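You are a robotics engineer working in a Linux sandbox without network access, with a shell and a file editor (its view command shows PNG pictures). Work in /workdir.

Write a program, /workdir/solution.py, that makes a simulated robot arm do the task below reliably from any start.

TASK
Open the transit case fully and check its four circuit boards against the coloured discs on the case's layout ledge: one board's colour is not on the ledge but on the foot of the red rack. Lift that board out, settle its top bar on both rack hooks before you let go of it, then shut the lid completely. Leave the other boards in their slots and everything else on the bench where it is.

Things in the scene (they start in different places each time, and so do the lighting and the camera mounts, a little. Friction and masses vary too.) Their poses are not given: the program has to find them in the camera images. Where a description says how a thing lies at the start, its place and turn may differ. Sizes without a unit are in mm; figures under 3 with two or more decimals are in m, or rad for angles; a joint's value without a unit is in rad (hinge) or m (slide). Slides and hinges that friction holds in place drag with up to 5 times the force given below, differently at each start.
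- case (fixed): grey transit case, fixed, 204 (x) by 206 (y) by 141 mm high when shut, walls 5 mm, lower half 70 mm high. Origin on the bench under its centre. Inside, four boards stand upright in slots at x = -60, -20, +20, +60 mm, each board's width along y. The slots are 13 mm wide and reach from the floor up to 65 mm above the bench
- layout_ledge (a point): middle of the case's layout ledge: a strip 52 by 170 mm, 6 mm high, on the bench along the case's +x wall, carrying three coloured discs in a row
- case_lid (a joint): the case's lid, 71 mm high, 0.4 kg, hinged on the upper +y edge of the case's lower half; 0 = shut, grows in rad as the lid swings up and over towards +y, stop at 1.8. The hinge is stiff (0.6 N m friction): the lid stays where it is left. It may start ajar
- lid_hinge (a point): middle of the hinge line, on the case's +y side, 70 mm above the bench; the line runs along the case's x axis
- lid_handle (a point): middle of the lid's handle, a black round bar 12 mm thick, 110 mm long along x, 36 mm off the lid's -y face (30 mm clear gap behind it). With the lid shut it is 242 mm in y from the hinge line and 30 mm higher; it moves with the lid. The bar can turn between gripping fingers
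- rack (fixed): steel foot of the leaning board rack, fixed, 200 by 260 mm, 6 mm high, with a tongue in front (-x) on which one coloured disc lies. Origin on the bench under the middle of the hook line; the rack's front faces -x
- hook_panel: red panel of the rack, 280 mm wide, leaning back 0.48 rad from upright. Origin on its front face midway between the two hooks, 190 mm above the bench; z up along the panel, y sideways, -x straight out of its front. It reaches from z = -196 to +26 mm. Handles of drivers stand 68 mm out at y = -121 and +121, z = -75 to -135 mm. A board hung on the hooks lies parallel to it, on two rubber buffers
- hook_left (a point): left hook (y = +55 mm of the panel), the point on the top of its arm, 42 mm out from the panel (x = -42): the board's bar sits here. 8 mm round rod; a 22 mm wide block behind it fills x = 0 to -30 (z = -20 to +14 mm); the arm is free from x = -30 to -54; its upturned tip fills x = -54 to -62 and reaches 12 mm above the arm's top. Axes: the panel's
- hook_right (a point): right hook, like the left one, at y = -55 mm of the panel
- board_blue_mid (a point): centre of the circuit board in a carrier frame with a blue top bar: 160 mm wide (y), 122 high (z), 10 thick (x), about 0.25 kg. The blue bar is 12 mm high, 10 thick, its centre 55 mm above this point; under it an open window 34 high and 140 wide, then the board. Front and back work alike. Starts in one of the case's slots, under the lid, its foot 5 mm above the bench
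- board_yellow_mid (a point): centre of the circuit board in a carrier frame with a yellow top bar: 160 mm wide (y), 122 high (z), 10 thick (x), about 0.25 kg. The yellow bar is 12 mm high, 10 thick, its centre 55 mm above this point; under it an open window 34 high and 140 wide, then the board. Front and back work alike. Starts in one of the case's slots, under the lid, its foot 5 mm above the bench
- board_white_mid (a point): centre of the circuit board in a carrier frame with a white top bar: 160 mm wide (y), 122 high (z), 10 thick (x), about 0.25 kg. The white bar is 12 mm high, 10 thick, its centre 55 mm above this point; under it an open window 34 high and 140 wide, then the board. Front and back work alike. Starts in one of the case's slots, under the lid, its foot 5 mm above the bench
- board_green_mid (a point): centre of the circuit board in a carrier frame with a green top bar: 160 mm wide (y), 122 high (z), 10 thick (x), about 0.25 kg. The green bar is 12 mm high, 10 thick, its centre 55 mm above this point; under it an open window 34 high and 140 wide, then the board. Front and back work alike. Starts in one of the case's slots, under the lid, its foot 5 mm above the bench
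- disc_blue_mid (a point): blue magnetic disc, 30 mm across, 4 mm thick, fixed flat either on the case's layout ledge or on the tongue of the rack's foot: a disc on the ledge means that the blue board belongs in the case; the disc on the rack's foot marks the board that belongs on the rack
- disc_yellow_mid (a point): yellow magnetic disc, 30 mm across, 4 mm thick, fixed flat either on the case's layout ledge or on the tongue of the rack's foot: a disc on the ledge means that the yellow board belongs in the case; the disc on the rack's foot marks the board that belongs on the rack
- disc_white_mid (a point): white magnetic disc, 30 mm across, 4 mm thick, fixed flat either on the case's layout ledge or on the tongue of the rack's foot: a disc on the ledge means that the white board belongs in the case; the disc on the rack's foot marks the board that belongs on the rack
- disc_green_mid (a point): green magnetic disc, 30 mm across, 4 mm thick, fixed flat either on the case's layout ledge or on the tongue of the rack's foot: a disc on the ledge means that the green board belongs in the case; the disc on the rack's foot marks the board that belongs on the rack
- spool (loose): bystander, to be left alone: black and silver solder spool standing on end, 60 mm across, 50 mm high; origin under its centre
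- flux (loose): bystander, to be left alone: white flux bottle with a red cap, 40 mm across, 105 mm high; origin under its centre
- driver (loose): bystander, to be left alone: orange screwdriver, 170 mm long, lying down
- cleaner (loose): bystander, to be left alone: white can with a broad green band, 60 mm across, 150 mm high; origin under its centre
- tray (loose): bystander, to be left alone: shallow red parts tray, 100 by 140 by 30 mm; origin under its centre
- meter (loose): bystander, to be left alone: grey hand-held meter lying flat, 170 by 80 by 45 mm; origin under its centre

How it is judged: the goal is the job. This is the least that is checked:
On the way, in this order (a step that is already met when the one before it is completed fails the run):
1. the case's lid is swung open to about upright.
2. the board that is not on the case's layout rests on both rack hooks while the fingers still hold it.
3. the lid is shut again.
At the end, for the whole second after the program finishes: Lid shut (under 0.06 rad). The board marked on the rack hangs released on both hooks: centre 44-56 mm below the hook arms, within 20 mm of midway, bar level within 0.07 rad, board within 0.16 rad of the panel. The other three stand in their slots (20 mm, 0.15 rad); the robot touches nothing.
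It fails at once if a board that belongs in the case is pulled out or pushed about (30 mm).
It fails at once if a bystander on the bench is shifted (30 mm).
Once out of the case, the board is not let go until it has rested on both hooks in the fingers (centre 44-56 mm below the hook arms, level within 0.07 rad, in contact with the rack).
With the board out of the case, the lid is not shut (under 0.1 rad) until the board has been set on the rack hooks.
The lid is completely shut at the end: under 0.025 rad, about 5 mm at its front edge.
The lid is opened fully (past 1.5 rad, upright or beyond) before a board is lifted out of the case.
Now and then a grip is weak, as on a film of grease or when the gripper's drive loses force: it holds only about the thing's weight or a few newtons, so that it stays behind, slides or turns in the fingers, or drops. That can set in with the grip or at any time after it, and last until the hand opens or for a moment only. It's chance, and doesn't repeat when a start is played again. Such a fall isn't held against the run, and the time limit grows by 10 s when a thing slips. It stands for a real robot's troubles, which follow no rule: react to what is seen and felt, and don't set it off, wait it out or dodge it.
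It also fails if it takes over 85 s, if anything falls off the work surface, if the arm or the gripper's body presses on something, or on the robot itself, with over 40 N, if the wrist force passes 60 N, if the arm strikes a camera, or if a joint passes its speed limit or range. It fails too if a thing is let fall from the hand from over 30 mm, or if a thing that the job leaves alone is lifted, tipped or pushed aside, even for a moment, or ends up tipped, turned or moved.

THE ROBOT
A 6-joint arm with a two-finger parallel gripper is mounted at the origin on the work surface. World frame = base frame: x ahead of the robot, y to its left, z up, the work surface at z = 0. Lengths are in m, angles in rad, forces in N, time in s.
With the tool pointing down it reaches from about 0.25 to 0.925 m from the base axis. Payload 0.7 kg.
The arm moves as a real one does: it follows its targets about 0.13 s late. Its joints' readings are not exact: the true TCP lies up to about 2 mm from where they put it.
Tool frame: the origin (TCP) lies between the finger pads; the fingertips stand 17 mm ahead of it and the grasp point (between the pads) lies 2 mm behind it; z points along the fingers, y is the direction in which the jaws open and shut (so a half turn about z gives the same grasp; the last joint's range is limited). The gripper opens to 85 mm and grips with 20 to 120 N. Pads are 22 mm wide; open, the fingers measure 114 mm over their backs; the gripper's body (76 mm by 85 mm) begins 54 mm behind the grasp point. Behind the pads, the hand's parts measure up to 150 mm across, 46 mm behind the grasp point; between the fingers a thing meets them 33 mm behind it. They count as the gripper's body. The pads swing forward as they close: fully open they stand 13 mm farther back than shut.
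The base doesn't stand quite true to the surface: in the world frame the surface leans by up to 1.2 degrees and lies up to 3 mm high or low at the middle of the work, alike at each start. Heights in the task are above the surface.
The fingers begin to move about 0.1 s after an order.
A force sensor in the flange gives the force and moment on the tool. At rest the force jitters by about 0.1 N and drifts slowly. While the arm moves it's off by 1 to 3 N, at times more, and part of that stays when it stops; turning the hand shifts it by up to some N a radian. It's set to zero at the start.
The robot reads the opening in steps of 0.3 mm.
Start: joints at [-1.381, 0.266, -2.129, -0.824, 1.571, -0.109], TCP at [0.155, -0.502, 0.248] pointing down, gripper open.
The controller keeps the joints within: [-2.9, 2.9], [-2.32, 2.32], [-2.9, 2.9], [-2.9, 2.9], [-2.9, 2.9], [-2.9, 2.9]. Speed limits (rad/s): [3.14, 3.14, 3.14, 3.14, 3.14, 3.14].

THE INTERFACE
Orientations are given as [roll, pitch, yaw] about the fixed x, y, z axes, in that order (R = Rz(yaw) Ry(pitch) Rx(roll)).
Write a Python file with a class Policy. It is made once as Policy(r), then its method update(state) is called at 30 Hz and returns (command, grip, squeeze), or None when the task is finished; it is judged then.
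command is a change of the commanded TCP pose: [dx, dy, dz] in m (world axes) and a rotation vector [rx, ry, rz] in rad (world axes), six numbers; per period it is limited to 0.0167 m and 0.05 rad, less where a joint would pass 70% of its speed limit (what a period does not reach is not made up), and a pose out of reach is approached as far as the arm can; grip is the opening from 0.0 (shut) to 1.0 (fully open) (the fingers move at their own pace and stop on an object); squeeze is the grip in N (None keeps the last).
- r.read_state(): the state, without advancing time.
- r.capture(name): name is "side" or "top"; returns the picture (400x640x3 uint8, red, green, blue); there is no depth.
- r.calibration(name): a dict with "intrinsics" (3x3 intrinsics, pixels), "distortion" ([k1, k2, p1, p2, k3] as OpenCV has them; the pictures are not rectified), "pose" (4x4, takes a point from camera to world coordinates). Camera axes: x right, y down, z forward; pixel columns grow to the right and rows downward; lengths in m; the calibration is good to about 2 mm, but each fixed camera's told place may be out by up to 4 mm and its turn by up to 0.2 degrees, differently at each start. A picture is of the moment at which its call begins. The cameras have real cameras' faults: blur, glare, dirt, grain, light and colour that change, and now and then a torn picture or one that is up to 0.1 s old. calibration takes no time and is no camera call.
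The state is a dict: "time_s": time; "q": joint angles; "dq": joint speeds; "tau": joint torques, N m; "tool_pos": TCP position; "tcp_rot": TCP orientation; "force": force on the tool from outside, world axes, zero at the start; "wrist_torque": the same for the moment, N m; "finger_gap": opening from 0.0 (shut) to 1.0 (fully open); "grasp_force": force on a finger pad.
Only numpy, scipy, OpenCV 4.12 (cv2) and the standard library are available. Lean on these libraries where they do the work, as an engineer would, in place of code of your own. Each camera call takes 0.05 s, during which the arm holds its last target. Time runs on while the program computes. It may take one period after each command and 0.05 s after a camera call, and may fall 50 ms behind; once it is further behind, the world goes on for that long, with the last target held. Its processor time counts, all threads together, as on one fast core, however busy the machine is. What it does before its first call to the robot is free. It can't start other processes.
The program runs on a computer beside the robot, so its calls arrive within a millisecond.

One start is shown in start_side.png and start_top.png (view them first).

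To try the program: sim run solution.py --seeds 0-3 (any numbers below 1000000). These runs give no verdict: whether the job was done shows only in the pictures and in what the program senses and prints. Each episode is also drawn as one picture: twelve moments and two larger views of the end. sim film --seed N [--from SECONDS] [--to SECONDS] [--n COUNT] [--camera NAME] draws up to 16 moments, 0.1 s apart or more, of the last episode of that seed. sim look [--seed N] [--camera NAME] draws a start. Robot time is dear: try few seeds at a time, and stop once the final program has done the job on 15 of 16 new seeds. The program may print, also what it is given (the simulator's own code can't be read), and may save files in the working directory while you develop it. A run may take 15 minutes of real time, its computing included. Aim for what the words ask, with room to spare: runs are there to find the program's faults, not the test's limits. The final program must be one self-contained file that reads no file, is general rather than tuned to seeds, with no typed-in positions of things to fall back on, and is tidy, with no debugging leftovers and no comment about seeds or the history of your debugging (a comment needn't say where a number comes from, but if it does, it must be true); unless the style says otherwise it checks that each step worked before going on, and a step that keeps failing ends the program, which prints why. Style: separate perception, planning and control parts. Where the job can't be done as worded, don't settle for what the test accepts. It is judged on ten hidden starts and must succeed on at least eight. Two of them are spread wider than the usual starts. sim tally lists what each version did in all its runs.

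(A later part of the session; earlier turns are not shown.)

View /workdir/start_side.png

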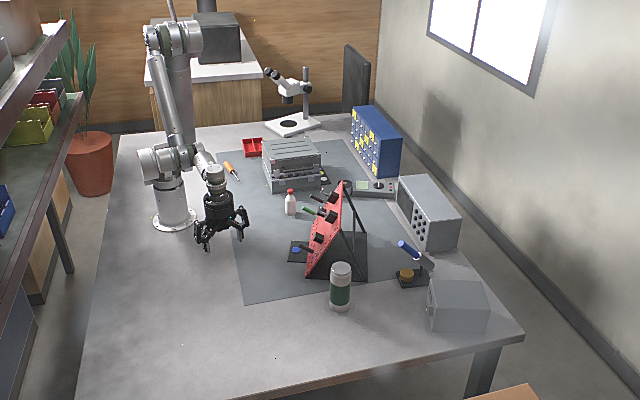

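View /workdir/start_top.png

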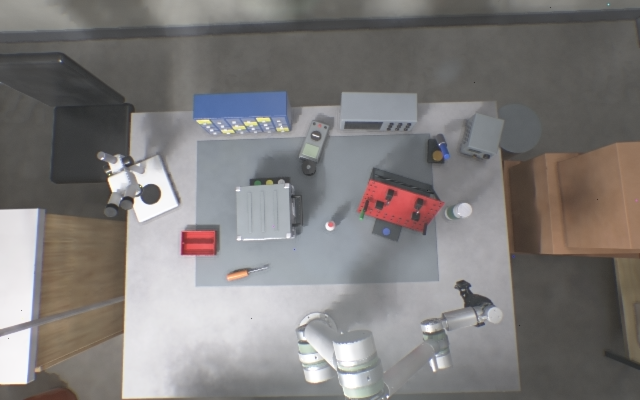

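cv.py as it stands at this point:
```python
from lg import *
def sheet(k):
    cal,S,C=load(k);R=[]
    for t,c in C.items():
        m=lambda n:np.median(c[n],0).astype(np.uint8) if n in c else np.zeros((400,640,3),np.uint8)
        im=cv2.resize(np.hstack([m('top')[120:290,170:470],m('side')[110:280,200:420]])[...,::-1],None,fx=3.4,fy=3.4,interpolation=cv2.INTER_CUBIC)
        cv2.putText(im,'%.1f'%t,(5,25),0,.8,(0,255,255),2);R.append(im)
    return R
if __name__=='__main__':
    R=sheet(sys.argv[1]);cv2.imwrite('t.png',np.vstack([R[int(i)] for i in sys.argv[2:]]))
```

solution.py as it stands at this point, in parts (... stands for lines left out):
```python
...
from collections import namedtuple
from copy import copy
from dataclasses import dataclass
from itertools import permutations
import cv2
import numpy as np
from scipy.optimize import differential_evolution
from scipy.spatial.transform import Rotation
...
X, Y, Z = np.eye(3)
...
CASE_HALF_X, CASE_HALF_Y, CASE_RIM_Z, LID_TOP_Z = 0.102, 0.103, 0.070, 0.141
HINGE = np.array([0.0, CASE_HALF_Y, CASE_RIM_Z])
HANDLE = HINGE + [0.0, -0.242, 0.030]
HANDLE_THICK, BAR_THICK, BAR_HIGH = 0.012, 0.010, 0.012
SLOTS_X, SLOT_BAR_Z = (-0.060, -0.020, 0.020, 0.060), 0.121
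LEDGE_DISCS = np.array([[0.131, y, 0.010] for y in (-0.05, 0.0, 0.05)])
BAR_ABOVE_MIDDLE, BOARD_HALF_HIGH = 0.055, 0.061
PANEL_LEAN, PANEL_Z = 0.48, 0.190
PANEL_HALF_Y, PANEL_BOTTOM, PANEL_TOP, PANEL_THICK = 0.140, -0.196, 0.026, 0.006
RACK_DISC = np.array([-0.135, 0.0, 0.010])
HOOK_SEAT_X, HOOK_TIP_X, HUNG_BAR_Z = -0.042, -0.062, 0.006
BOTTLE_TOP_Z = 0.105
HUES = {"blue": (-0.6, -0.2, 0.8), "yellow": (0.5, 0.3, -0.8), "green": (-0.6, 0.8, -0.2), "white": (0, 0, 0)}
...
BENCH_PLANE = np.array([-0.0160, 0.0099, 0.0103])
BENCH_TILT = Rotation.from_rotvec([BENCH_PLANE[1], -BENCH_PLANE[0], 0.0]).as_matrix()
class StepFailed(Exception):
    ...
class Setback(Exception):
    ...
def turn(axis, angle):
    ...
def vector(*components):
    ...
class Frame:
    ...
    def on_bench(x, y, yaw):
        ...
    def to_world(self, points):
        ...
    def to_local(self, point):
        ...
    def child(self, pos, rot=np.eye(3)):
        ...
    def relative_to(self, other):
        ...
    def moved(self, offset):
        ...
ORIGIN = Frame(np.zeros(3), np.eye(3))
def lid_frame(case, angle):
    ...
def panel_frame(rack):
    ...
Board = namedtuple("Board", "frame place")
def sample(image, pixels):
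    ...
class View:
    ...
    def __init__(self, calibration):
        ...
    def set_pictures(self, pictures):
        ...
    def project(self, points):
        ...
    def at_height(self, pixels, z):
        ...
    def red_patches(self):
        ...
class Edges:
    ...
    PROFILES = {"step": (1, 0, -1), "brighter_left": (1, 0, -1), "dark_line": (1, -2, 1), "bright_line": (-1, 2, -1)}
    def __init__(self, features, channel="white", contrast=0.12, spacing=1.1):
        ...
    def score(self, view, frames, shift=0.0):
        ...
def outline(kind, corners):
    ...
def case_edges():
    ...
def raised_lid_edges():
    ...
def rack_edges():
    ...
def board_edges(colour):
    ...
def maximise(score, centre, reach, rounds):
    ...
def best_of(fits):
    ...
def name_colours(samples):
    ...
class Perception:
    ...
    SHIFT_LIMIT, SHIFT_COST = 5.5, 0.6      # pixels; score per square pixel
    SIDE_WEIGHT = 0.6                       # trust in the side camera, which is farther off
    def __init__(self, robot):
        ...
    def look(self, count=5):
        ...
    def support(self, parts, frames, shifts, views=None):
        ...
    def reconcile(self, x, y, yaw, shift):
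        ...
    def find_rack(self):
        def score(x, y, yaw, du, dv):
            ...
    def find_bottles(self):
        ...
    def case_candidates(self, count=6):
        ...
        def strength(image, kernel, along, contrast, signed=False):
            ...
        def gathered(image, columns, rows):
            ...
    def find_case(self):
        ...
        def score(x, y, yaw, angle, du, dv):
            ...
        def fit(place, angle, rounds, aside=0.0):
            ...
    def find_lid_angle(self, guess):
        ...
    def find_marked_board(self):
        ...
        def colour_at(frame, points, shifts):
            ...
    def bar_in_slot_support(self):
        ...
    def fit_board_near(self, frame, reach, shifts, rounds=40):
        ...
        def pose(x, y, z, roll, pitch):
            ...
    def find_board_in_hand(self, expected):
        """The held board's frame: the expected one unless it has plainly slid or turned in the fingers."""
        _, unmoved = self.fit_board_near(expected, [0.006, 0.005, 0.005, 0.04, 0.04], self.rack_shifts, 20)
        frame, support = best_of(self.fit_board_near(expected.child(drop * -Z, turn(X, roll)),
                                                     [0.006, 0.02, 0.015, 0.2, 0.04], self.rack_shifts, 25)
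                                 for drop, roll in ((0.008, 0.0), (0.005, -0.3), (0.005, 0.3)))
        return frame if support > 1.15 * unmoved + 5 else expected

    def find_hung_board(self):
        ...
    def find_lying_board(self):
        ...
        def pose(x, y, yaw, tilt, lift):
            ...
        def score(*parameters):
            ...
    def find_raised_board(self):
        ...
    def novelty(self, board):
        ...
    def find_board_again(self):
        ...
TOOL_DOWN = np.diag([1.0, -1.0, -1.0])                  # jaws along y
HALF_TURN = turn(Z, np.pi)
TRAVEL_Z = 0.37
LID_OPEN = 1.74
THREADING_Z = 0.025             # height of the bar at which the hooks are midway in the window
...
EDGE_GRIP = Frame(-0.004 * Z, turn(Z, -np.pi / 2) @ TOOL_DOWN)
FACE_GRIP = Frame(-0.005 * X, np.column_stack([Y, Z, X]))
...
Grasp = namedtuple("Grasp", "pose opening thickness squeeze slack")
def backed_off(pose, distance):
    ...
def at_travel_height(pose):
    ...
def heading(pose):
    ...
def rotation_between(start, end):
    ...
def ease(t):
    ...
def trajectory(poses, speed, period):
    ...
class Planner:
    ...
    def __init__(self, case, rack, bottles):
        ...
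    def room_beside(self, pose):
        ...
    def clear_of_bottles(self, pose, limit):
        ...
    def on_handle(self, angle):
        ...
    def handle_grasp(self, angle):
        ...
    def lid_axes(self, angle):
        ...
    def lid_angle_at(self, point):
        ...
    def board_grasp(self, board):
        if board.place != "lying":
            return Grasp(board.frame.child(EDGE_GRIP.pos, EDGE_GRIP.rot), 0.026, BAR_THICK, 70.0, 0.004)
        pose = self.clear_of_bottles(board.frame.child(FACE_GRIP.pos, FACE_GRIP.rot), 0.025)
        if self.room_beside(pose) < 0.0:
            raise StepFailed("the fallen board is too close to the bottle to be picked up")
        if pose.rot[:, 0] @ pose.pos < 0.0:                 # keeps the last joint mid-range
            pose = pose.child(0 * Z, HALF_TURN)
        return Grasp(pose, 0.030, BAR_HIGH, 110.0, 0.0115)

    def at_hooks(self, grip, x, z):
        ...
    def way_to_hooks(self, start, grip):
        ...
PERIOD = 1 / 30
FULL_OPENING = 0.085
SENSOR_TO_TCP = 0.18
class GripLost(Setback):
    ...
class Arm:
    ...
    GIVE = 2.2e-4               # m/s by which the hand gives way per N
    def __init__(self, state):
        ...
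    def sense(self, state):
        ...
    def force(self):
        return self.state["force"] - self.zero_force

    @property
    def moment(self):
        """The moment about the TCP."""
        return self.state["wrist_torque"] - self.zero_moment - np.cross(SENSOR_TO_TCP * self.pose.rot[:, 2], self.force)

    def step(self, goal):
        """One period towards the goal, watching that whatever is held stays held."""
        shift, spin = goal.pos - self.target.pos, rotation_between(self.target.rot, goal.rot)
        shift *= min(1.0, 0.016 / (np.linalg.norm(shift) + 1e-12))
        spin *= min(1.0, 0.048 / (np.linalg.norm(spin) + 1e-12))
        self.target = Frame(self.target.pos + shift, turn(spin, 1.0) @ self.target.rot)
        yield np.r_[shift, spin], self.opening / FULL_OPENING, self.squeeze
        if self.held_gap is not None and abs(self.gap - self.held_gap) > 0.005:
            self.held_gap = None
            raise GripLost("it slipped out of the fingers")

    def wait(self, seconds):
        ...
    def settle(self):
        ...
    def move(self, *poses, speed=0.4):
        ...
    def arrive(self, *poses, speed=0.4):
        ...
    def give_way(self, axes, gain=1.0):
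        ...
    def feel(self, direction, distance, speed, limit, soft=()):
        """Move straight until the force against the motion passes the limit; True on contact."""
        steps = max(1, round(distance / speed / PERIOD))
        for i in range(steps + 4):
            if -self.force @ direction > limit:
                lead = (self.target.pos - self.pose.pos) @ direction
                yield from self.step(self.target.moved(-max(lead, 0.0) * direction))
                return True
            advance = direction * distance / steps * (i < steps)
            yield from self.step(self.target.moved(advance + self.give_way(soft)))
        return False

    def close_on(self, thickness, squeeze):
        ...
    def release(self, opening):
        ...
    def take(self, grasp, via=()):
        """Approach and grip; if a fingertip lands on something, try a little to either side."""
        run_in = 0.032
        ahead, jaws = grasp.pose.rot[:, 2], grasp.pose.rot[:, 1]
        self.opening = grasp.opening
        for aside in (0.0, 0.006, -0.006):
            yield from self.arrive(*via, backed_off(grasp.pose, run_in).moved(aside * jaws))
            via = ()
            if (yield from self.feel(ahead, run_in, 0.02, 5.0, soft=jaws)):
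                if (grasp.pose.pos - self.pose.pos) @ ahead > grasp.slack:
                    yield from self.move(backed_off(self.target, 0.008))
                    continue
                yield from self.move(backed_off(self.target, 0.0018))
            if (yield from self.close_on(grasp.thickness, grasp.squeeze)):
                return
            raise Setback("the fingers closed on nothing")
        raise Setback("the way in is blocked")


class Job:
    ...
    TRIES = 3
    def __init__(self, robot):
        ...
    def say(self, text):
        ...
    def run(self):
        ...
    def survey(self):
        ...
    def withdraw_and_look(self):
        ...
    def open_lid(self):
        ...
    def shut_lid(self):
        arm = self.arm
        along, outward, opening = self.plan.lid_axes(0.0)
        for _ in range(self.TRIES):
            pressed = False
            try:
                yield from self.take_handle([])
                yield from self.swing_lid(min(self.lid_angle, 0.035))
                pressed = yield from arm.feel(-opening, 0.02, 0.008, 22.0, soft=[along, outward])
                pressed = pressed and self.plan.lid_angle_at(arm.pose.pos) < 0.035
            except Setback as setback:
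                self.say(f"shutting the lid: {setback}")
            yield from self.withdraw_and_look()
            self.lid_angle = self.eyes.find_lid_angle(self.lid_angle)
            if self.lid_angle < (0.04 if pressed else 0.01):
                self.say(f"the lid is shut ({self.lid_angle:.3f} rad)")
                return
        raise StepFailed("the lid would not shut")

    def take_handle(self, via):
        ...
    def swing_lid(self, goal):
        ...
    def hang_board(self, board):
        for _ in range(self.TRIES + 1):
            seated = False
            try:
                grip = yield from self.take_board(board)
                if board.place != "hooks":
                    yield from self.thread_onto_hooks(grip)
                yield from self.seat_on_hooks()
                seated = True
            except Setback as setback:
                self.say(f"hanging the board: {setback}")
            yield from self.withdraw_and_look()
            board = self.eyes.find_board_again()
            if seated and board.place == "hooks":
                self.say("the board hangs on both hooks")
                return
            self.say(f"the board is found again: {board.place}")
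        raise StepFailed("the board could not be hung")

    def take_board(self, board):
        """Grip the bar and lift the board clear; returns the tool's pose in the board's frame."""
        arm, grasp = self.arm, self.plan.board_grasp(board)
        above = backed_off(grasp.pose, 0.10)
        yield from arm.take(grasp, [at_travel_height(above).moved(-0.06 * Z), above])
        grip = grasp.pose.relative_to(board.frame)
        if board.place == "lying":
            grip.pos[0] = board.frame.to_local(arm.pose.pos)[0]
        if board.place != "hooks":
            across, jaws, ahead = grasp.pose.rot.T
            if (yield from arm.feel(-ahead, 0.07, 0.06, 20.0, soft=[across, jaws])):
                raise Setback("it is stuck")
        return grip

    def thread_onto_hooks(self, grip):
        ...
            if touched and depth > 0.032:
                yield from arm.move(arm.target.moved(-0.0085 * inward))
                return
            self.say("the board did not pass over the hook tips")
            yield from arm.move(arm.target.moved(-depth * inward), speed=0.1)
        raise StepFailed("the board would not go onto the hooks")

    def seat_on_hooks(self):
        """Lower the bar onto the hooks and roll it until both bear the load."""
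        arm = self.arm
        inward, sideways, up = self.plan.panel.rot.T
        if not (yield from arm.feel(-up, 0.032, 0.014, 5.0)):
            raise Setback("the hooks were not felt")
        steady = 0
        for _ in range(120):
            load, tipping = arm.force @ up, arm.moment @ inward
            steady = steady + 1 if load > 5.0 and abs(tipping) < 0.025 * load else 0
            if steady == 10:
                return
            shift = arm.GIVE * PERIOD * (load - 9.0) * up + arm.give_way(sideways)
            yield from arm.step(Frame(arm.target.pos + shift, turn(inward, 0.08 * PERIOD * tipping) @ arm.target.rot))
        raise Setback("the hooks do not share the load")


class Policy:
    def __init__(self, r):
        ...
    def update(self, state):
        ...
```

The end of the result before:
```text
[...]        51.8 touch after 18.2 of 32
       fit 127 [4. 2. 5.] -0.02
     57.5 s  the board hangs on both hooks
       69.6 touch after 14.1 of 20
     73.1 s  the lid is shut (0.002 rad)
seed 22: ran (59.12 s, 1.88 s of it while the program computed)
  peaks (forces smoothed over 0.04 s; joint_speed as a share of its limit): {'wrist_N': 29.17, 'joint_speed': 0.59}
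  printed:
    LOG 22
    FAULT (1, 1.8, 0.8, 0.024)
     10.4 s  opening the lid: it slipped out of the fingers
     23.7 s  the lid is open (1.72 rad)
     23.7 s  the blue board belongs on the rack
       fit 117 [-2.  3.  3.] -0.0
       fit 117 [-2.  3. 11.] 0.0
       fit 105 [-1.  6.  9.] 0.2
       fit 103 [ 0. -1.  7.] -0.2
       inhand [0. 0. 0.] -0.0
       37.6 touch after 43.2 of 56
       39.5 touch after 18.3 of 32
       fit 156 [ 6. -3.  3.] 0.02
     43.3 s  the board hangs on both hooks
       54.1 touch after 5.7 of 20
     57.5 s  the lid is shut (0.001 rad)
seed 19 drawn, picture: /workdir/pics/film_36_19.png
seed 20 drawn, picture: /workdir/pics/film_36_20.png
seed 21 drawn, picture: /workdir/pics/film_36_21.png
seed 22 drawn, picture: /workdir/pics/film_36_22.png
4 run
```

```bash
cd /workdir; python3 -c "
from cv import *
cv2.imwrite('t.png',np.vstack([sheet(19)[-1],*sheet(21)[3:6]]))"; OPENBLAS_NUM_THREADS=1 python3 o.py 19 20; python3 lg.py 21 54 73; sim tally | tail -5
```

View /workdir/t.png

View /workdir/pics/film_36_19.png

View /workdir/g.png

```text
19 t1.6 [ 0.5034 -0.2448] [0.4762 0.2879] a0.102 [315, 501] bottles[[0.03, -0.33], [0.35, -1.56]]
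   open 1.742 green -0.0220 slot 17 empty 47  last: slot 0 lying [(47, [9, -18, -7], -0.0), 179, ('fin', [0.14, -0.061, 3.131, 0.017, 0.003], 180), (91, [-30, -16, 25], 0.22), ('lying', 180), ('case', 0), ('lying', 180)] t1.1[ 0.085  -0.0609  0.0184] [-0.9994  0.0102  0.0335]
version 4, dev.py: 6 runs, on seeds 1-6; peak wrist force 33 N, highest fall 0 mm, largest shift of a thing to be left alone 0 mm
version 5, dev.py: 8 runs, on seeds 7-14; peak wrist force 36 N, highest fall 0 mm, largest shift of a thing to be left alone 0 mm
version 6, dev.py: 4 runs, on seeds 15-18; peak wrist force 36 N, highest fall 212 mm, largest shift of a thing to be left alone 19 mm
version 7, dev.py: 4 runs, on seeds 19-22; peak wrist force 45 N, highest fall 110 mm, largest shift of a thing to be left alone 214 mm
The program as it stands hasn't run.
```

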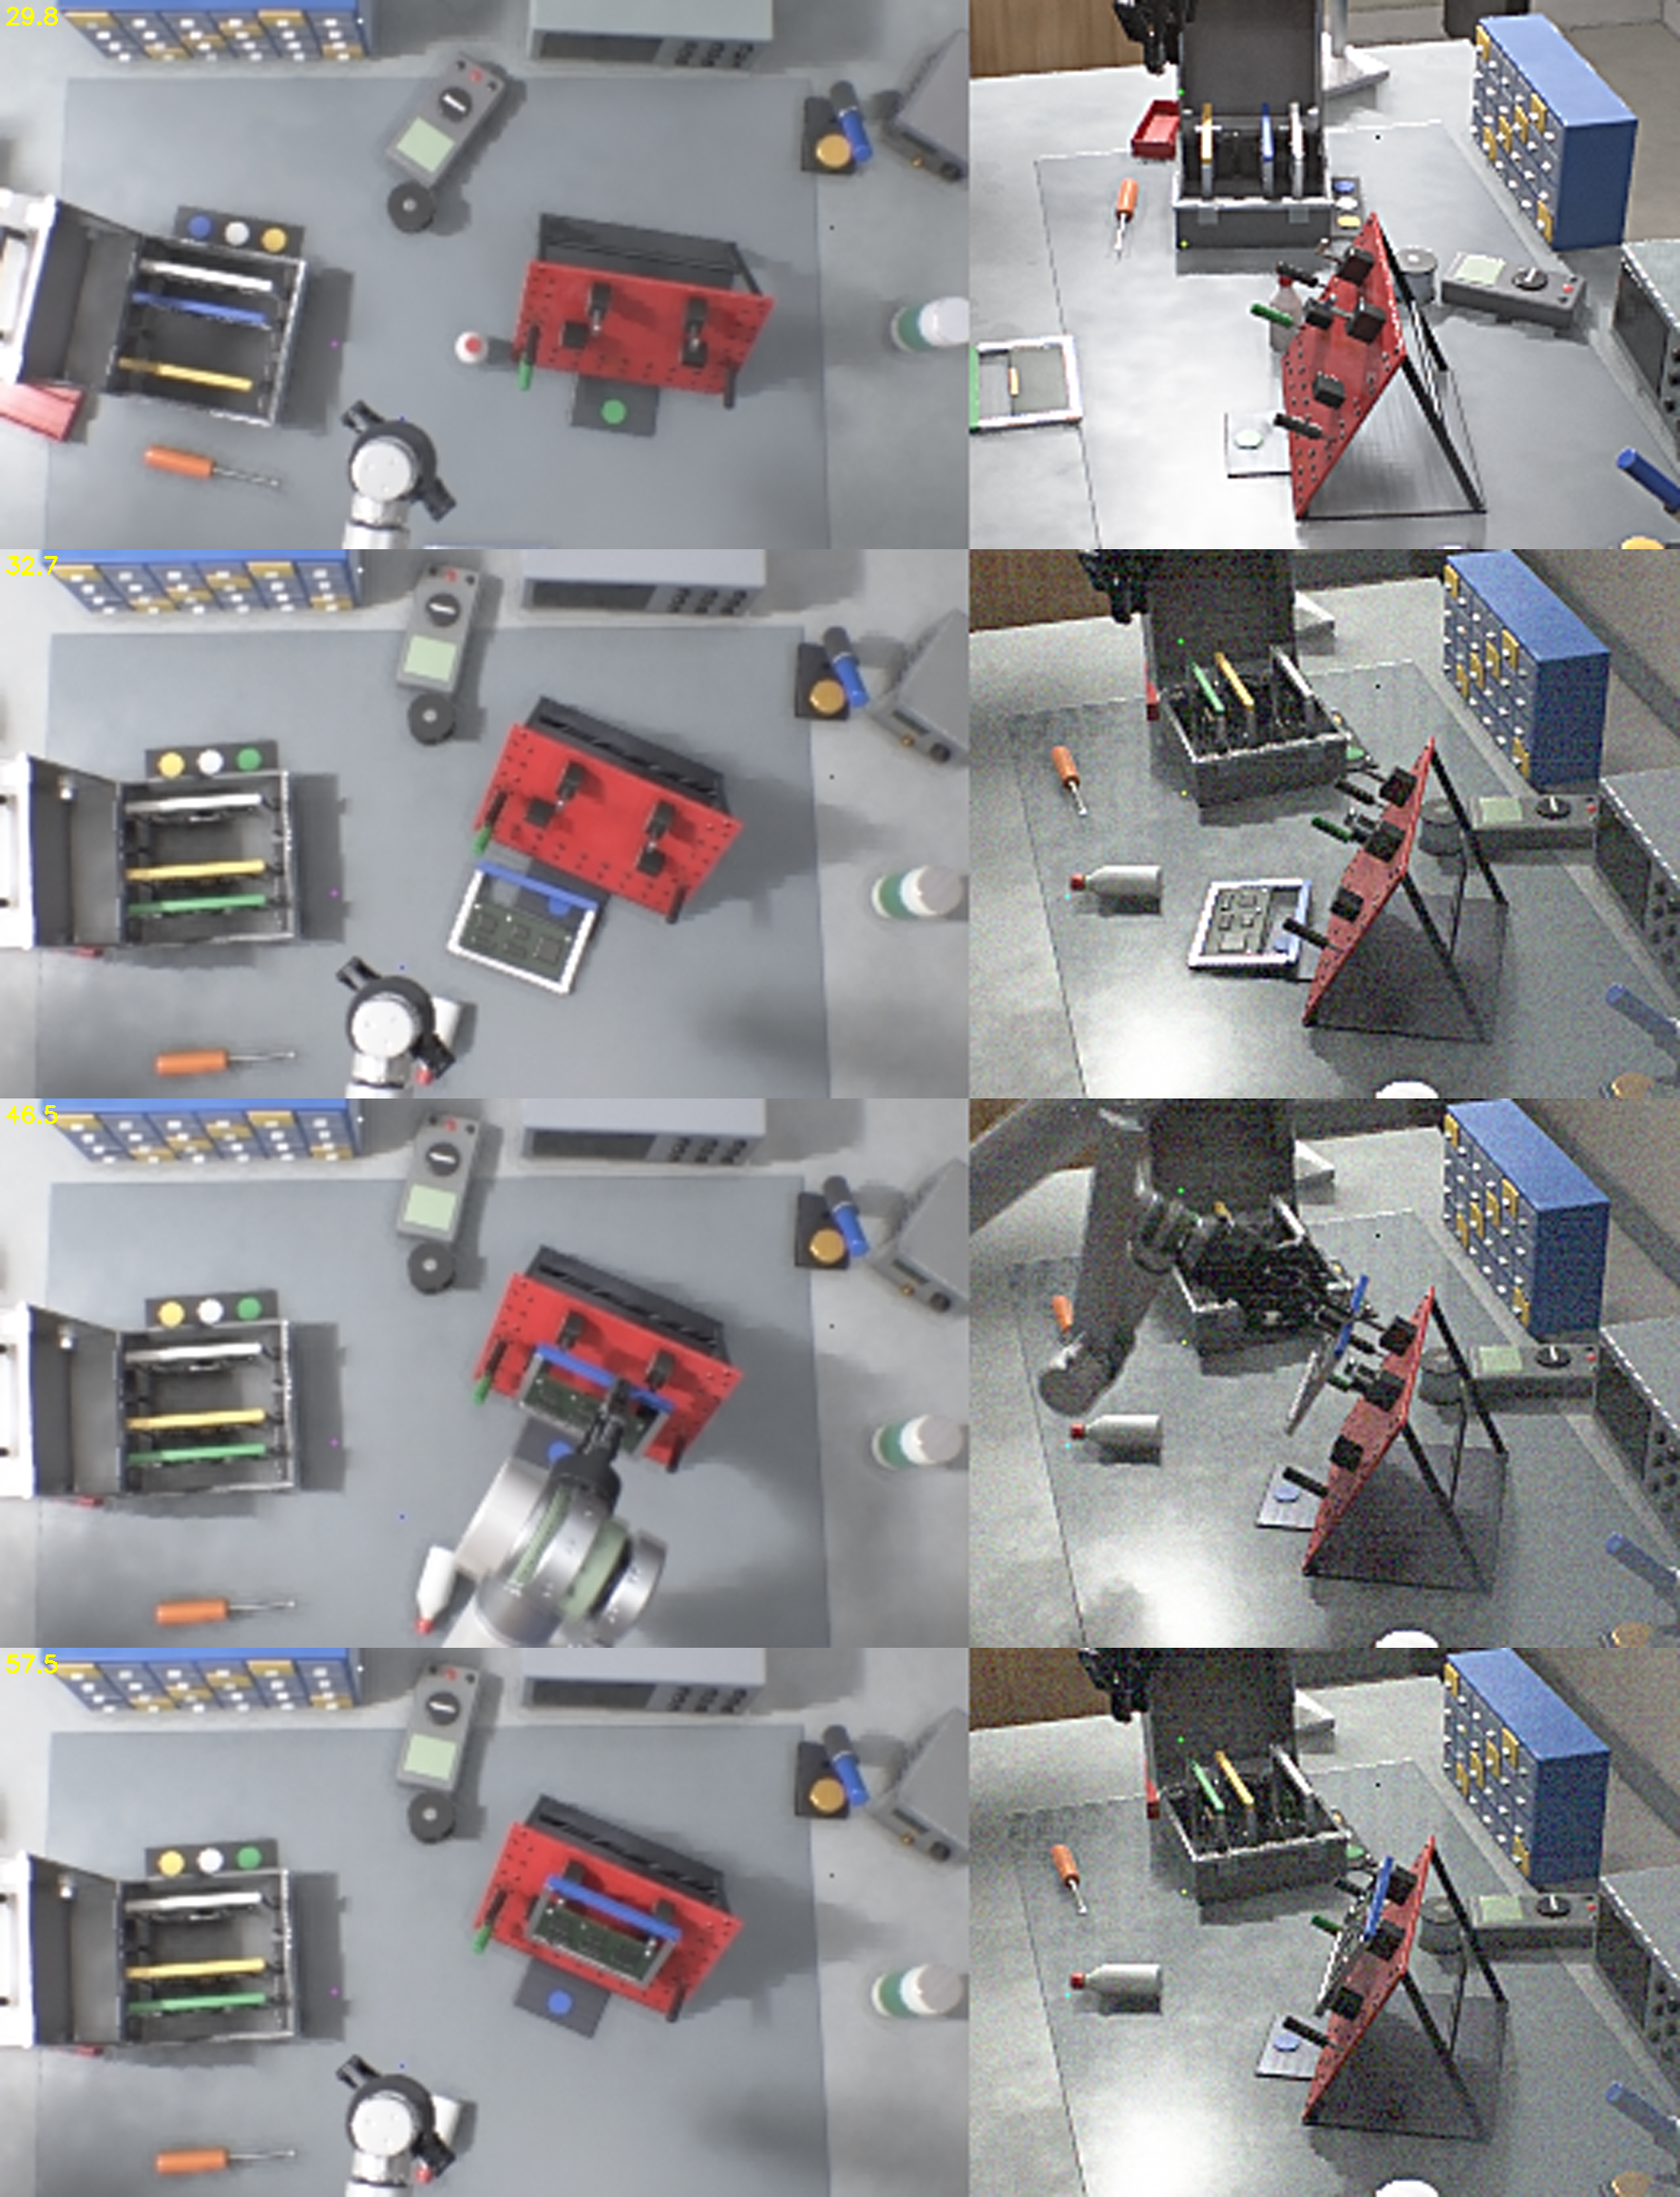

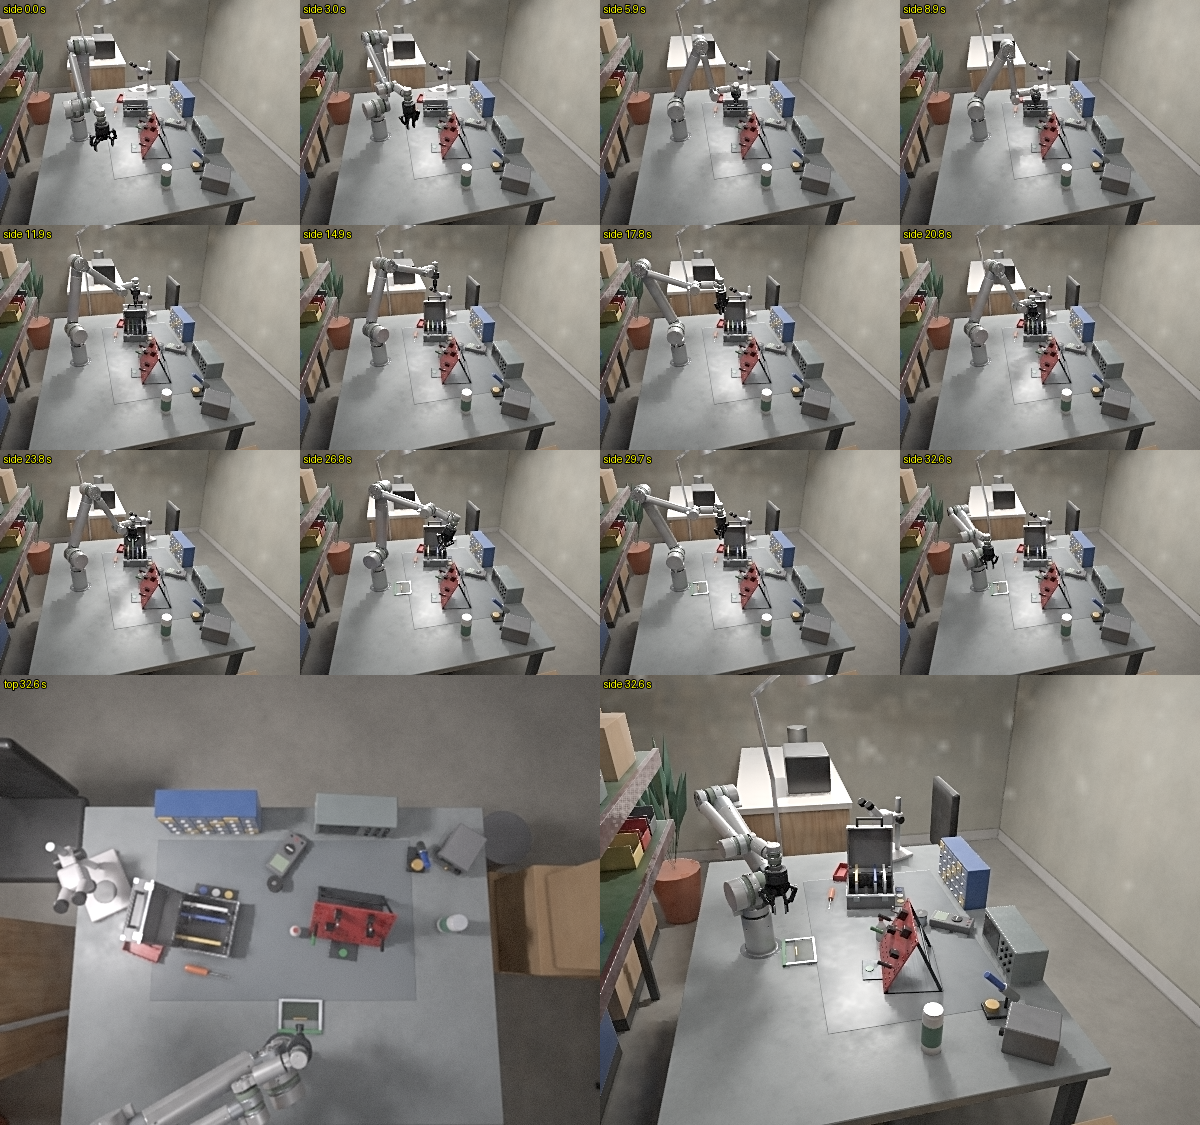

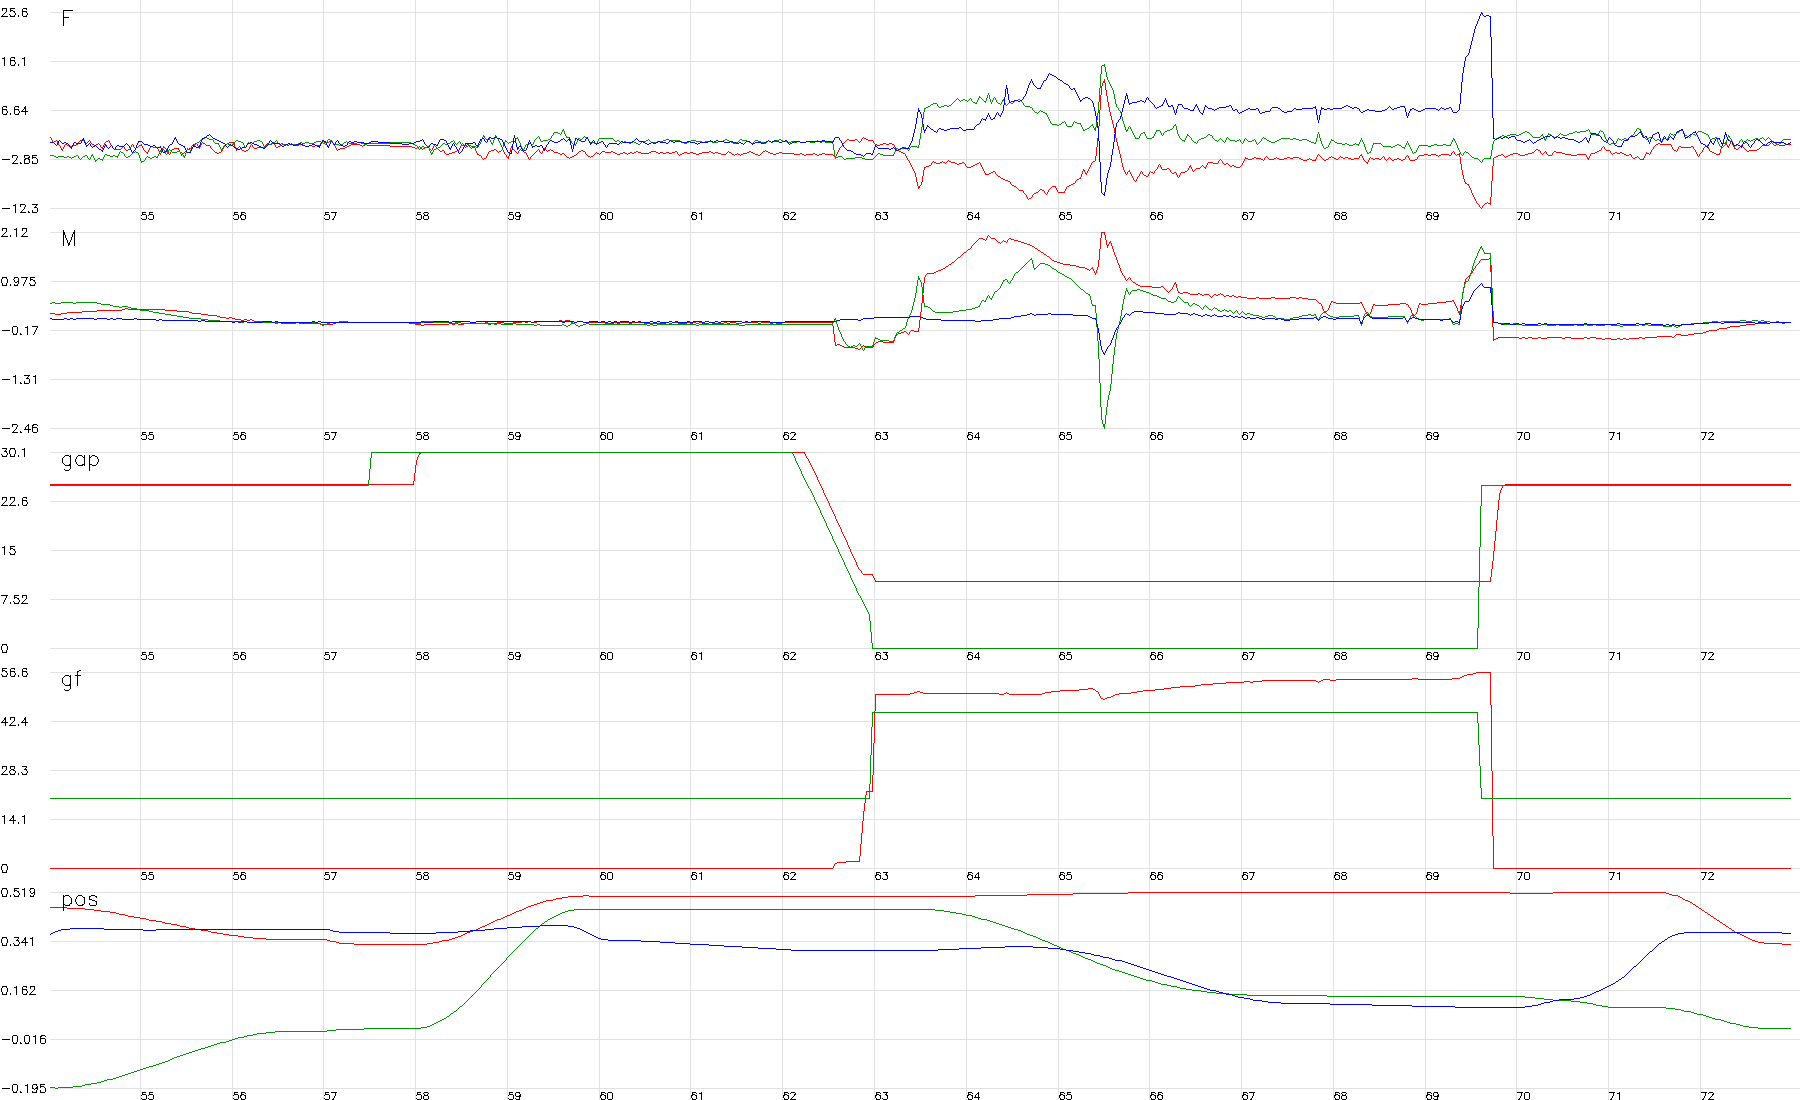

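```bash
cd /workdir; python3 - <<'E'
s=open('solution.py').read()
def rep(a,b):
    global s
    assert s.count(a)==1,a
    s=s.replace(a,b)
rep("return frame if support > 1.15 * unmoved + 5 else expected","return frame if support > max(1.15 * unmoved + 5, 60) else expected")
rep('''        if self.room_beside(pose) < 0.0:
''','''        if not 0.26 < np.hypot(*pose.pos[:2]) < 0.85:
            raise StepFailed("the fallen board is out of the arm's reach")
        if self.room_beside(pose) < 0.0:
''')
rep("if self.held_gap is not None and abs(self.gap - self.held_gap) > 0.005:","if self.held_gap is not None and not -0.005 < self.gap - self.held_gap < 0.012:")
rep('''    def step(self, goal):''','''    def grip_is_weak(self):
        return self.state["grasp_force"] < 0.3 * self.squeeze

    def step(self, goal):''')
rep('''soft=()):
        """Move straight until the force against the motion passes the limit; True on contact."""''','''soft=(), alarm=lambda: False):
        """Move straight until the force against the motion passes the limit or the alarm rings; True if so."""''')
rep("if -self.force @ direction > limit:","if -self.force @ direction > limit or alarm():")
rep('''            if (yield from self.close_on(grasp.thickness, grasp.squeeze)):
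                return
            raise Setback("the fingers closed on nothing")
''','''            if not (yield from self.close_on(grasp.thickness, grasp.squeeze)):
                raise Setback("the fingers closed on nothing")
            if self.grip_is_weak():
                raise Setback("the grip is weak")
            return
''')
rep("feel(-opening, 0.02, 0.008, 22.0","feel(-opening, 0.03, 0.008, 22.0")
rep("(0.04 if pressed else 0.01)","(0.022 if pressed else 0.012)")
rep('''            if (yield from arm.feel(-ahead, 0.07, 0.06, 20.0, soft=[across, jaws])):
                raise Setback("it is stuck")
''','''            gripped_at = arm.pose.pos
            if (yield from arm.feel(-ahead, 0.06, 0.06, 20.0, soft=[across, jaws], alarm=arm.grip_is_weak)):
                yield from arm.feel(ahead, (gripped_at - arm.target.pos) @ ahead, 0.025, 10.0, soft=[across, jaws])
                raise Setback("it stuck or the grip gave way, so it was put back")
''')
rep('''                if board.place != "hooks":
                    yield from self.thread_onto_hooks(grip)
''','''                if board.place != "hooks":
                    yield from self.thread_onto_hooks(grip)
                    yield from self.lower_onto_hooks()
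''')
rep('''    def seat_on_hooks(self):
        """Lower the bar onto the hooks and roll it until both bear the load."""
        arm = self.arm
        inward, sideways, up = self.plan.panel.rot.T
        if not (yield from arm.feel(-up, 0.032, 0.014, 5.0)):
            raise Setback("the hooks were not felt")
        steady = 0
''','''    def lower_onto_hooks(self):
        """Lower the bar; a touch before it has sunk by the tips' height is the block behind a hook."""
        arm = self.arm
        inward, _, up = self.plan.panel.rot.T
        start = arm.pose.pos
        for _ in range(self.TRIES):
            if not (yield from arm.feel(-up, 0.032, 0.014, 5.0)):
                raise Setback("the hooks were not felt")
            if (start - arm.pose.pos) @ up > 0.0115:
                return
            yield from arm.move(arm.target.moved(0.002 * up - 0.004 * inward))
            yield from arm.wait(0.2)
        raise StepFailed("the bar will not sink onto the hooks")

    def seat_on_hooks(self):
        """Press the bar on the hooks and roll it until both bear the load."""
        arm = self.arm
        inward, sideways, up = self.plan.panel.rot.T
        steady = 0
''')
open('solution.py','w').write(s)
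E
cat >> inj.py <<'E'
_tk=Arm.take
_FAULT=[None]
_init=Policy.__init__
def _i(s,r):_init(s,r);_FAULT[0]=s.fault
Policy.__init__=_i
def _take(s,g,via=()):
    f=_FAULT[0]
    if len(f)>4 and g.thickness==BAR_THICK:
        g=g._replace(pose=g.pose.child(np.array([f[6],0,-f[4]]),turn(Y,f[5])))
    yield from _tk(s,g,via)
Arm.take=_take
E
rm -r inj; mkdir inj; (cat solution.py wrap.py inj.py; echo "PLAN=[(9,0,0,0,.012,0,0),(9,0,0,0,.004,.25,.008),(2,10.2,.8,.022),(3,2.6,.8,.026)]") > dev.py; sim run dev.py --seeds 23-26; sim tally | tail -2
```

```text
seed 23: stopped at 46.07 s: the arm or the gripper's body pressed on something with over 40 N (gripper body on hook_panel_c0) (46.07 s, 1.97 s of it while the program computed)
  peaks (forces smoothed over 0.04 s; joint_speed as a share of its limit): {'wrist_N': 41.88, 'joint_speed': 0.59}
  printed:
    LOG 25
    FAULT (2, 10.2, 0.8, 0.022)
     16.5 s  the lid is open (1.73 rad)
     16.5 s  the blue board belongs on the rack
       fit 118 [-3. -1.  2.] 0.03
       fit 118 [-3. -1. 10.] 0.03
       fit 103 [-3.  5. 10.] 0.2
       fit 114 [-3. -1. 10.] -0.2
       inhand [0. 0. 0.] 0.0
       30.9 touch after 45.1 of 56
     32.5 s  hanging the board: it slipped out of the fingers
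       fit 153 [ 3. -0.  1.] 0.02
     36.4 s  the board is found again: hooks
     45.8 s  hanging the board: the hooks do not share the load
seed 24: ran (73.25 s, 1.85 s of it while the program computed)
  peaks (forces smoothed over 0.04 s; joint_speed as a share of its limit): {'wrist_N': 26.32, 'joint_speed': 0.43}
  printed:
    LOG 26
    FAULT (3, 2.6, 0.8, 0.026)
     17.6 s  the lid is open (1.76 rad)
     17.6 s  the white board belongs on the rack
       fit 89 [-6. -2.  5.] -0.04
       fit 90 [-6.  1. 10.] -0.08
       fit 86 [-6.  1.  7.] 0.2
       fit 86 [ 1. 20. -9.] -0.15
       inhand [0. 0. 0.] 0.0
       31.8 touch after 44.1 of 56
       33.5 touch after 17.5 of 32
       fit 137 [ 5. -3.  3.] 0.02
     37.5 s  the board hangs on both hooks
     46.0 s  shutting the lid: it slipped out of the fingers
       52.0 touch after 16.4 of 32
       54.0 touch after 16.7 of 32
       56.3 touch after 25.9 of 32
     56.5 s  shutting the lid: the way in is blocked
       68.2 touch after 14.9 of 30
     71.7 s  the lid is shut (0.005 rad)
seed 25: ran (53.23 s, 1.89 s of it while the program computed)
  peaks (forces smoothed over 0.04 s; joint_speed as a share of its limit): {'wrist_N': 30.06, 'joint_speed': 0.61}
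  printed:
    LOG 23
    FAULT (9, 0, 0, 0, 0.012, 0, 0)
     16.3 s  the lid is open (1.74 rad)
     16.3 s  the green board belongs on the rack
       fit 92 [-4.  5. -4.] -0.02
       fit 93 [-3.  8.  3.] -0.05
       fit 87 [-3. 11.  3.] 0.2
       fit 72 [-2. -3. -5.] -0.2
       inhand [0. 0. 0.] 0.0
       28.5 touch after 11.0 of 56
     28.5 s  the board did not pass over the hook tips
       31.9 touch after 43.0 of 56
       33.5 touch after 15.2 of 32
       fit 124 [2. 1. 5.] -0.0
     37.2 s  the board hangs on both hooks
       48.3 touch after 6.5 of 30
     51.6 s  the lid is shut (0.010 rad)
seed 26: ran (55.53 s, 1.86 s of it while the program computed)
  peaks (forces smoothed over 0.04 s; joint_speed as a share of its limit): {'wrist_N': 27.79, 'joint_speed': 0.42}
  printed:
    LOG 24
    FAULT (9, 0, 0, 0, 0.004, 0.25, 0.008)
     17.5 s  the lid is open (1.73 rad)
     17.5 s  the blue board belongs on the rack
       fit 50 [-6.  4.  5.] 0.04
       fit 74 [-5. 13.  6.] 0.2
       fit 39 [ 5. -1.  1.] 0.1
       fit 75 [-5. 12.  1.] -0.08
       inhand [-5.1 11.3 -0.4] 0.219
       31.6 touch after 40.6 of 56
       33.3 touch after 16.1 of 32
       fit 113 [ 1. -4.  6.] 0.01
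     39.2 s  the board hangs on both hooks
       50.3 touch after 6.3 of 30
     53.9 s  the lid is shut (0.005 rad)
seed 23 drawn, picture: /workdir/pics/film_40_23.png
seed 24 drawn, picture: /workdir/pics/film_40_24.png
seed 25 drawn, picture: /workdir/pics/film_40_25.png
seed 26 drawn, picture: /workdir/pics/film_40_26.png
4 run
version 8, dev.py: 4 runs, on seeds 23-26; peak wrist force 42 N, highest fall 1 mm, largest shift of a thing to be left alone 0 mm
The program as it stands hasn't run.
```

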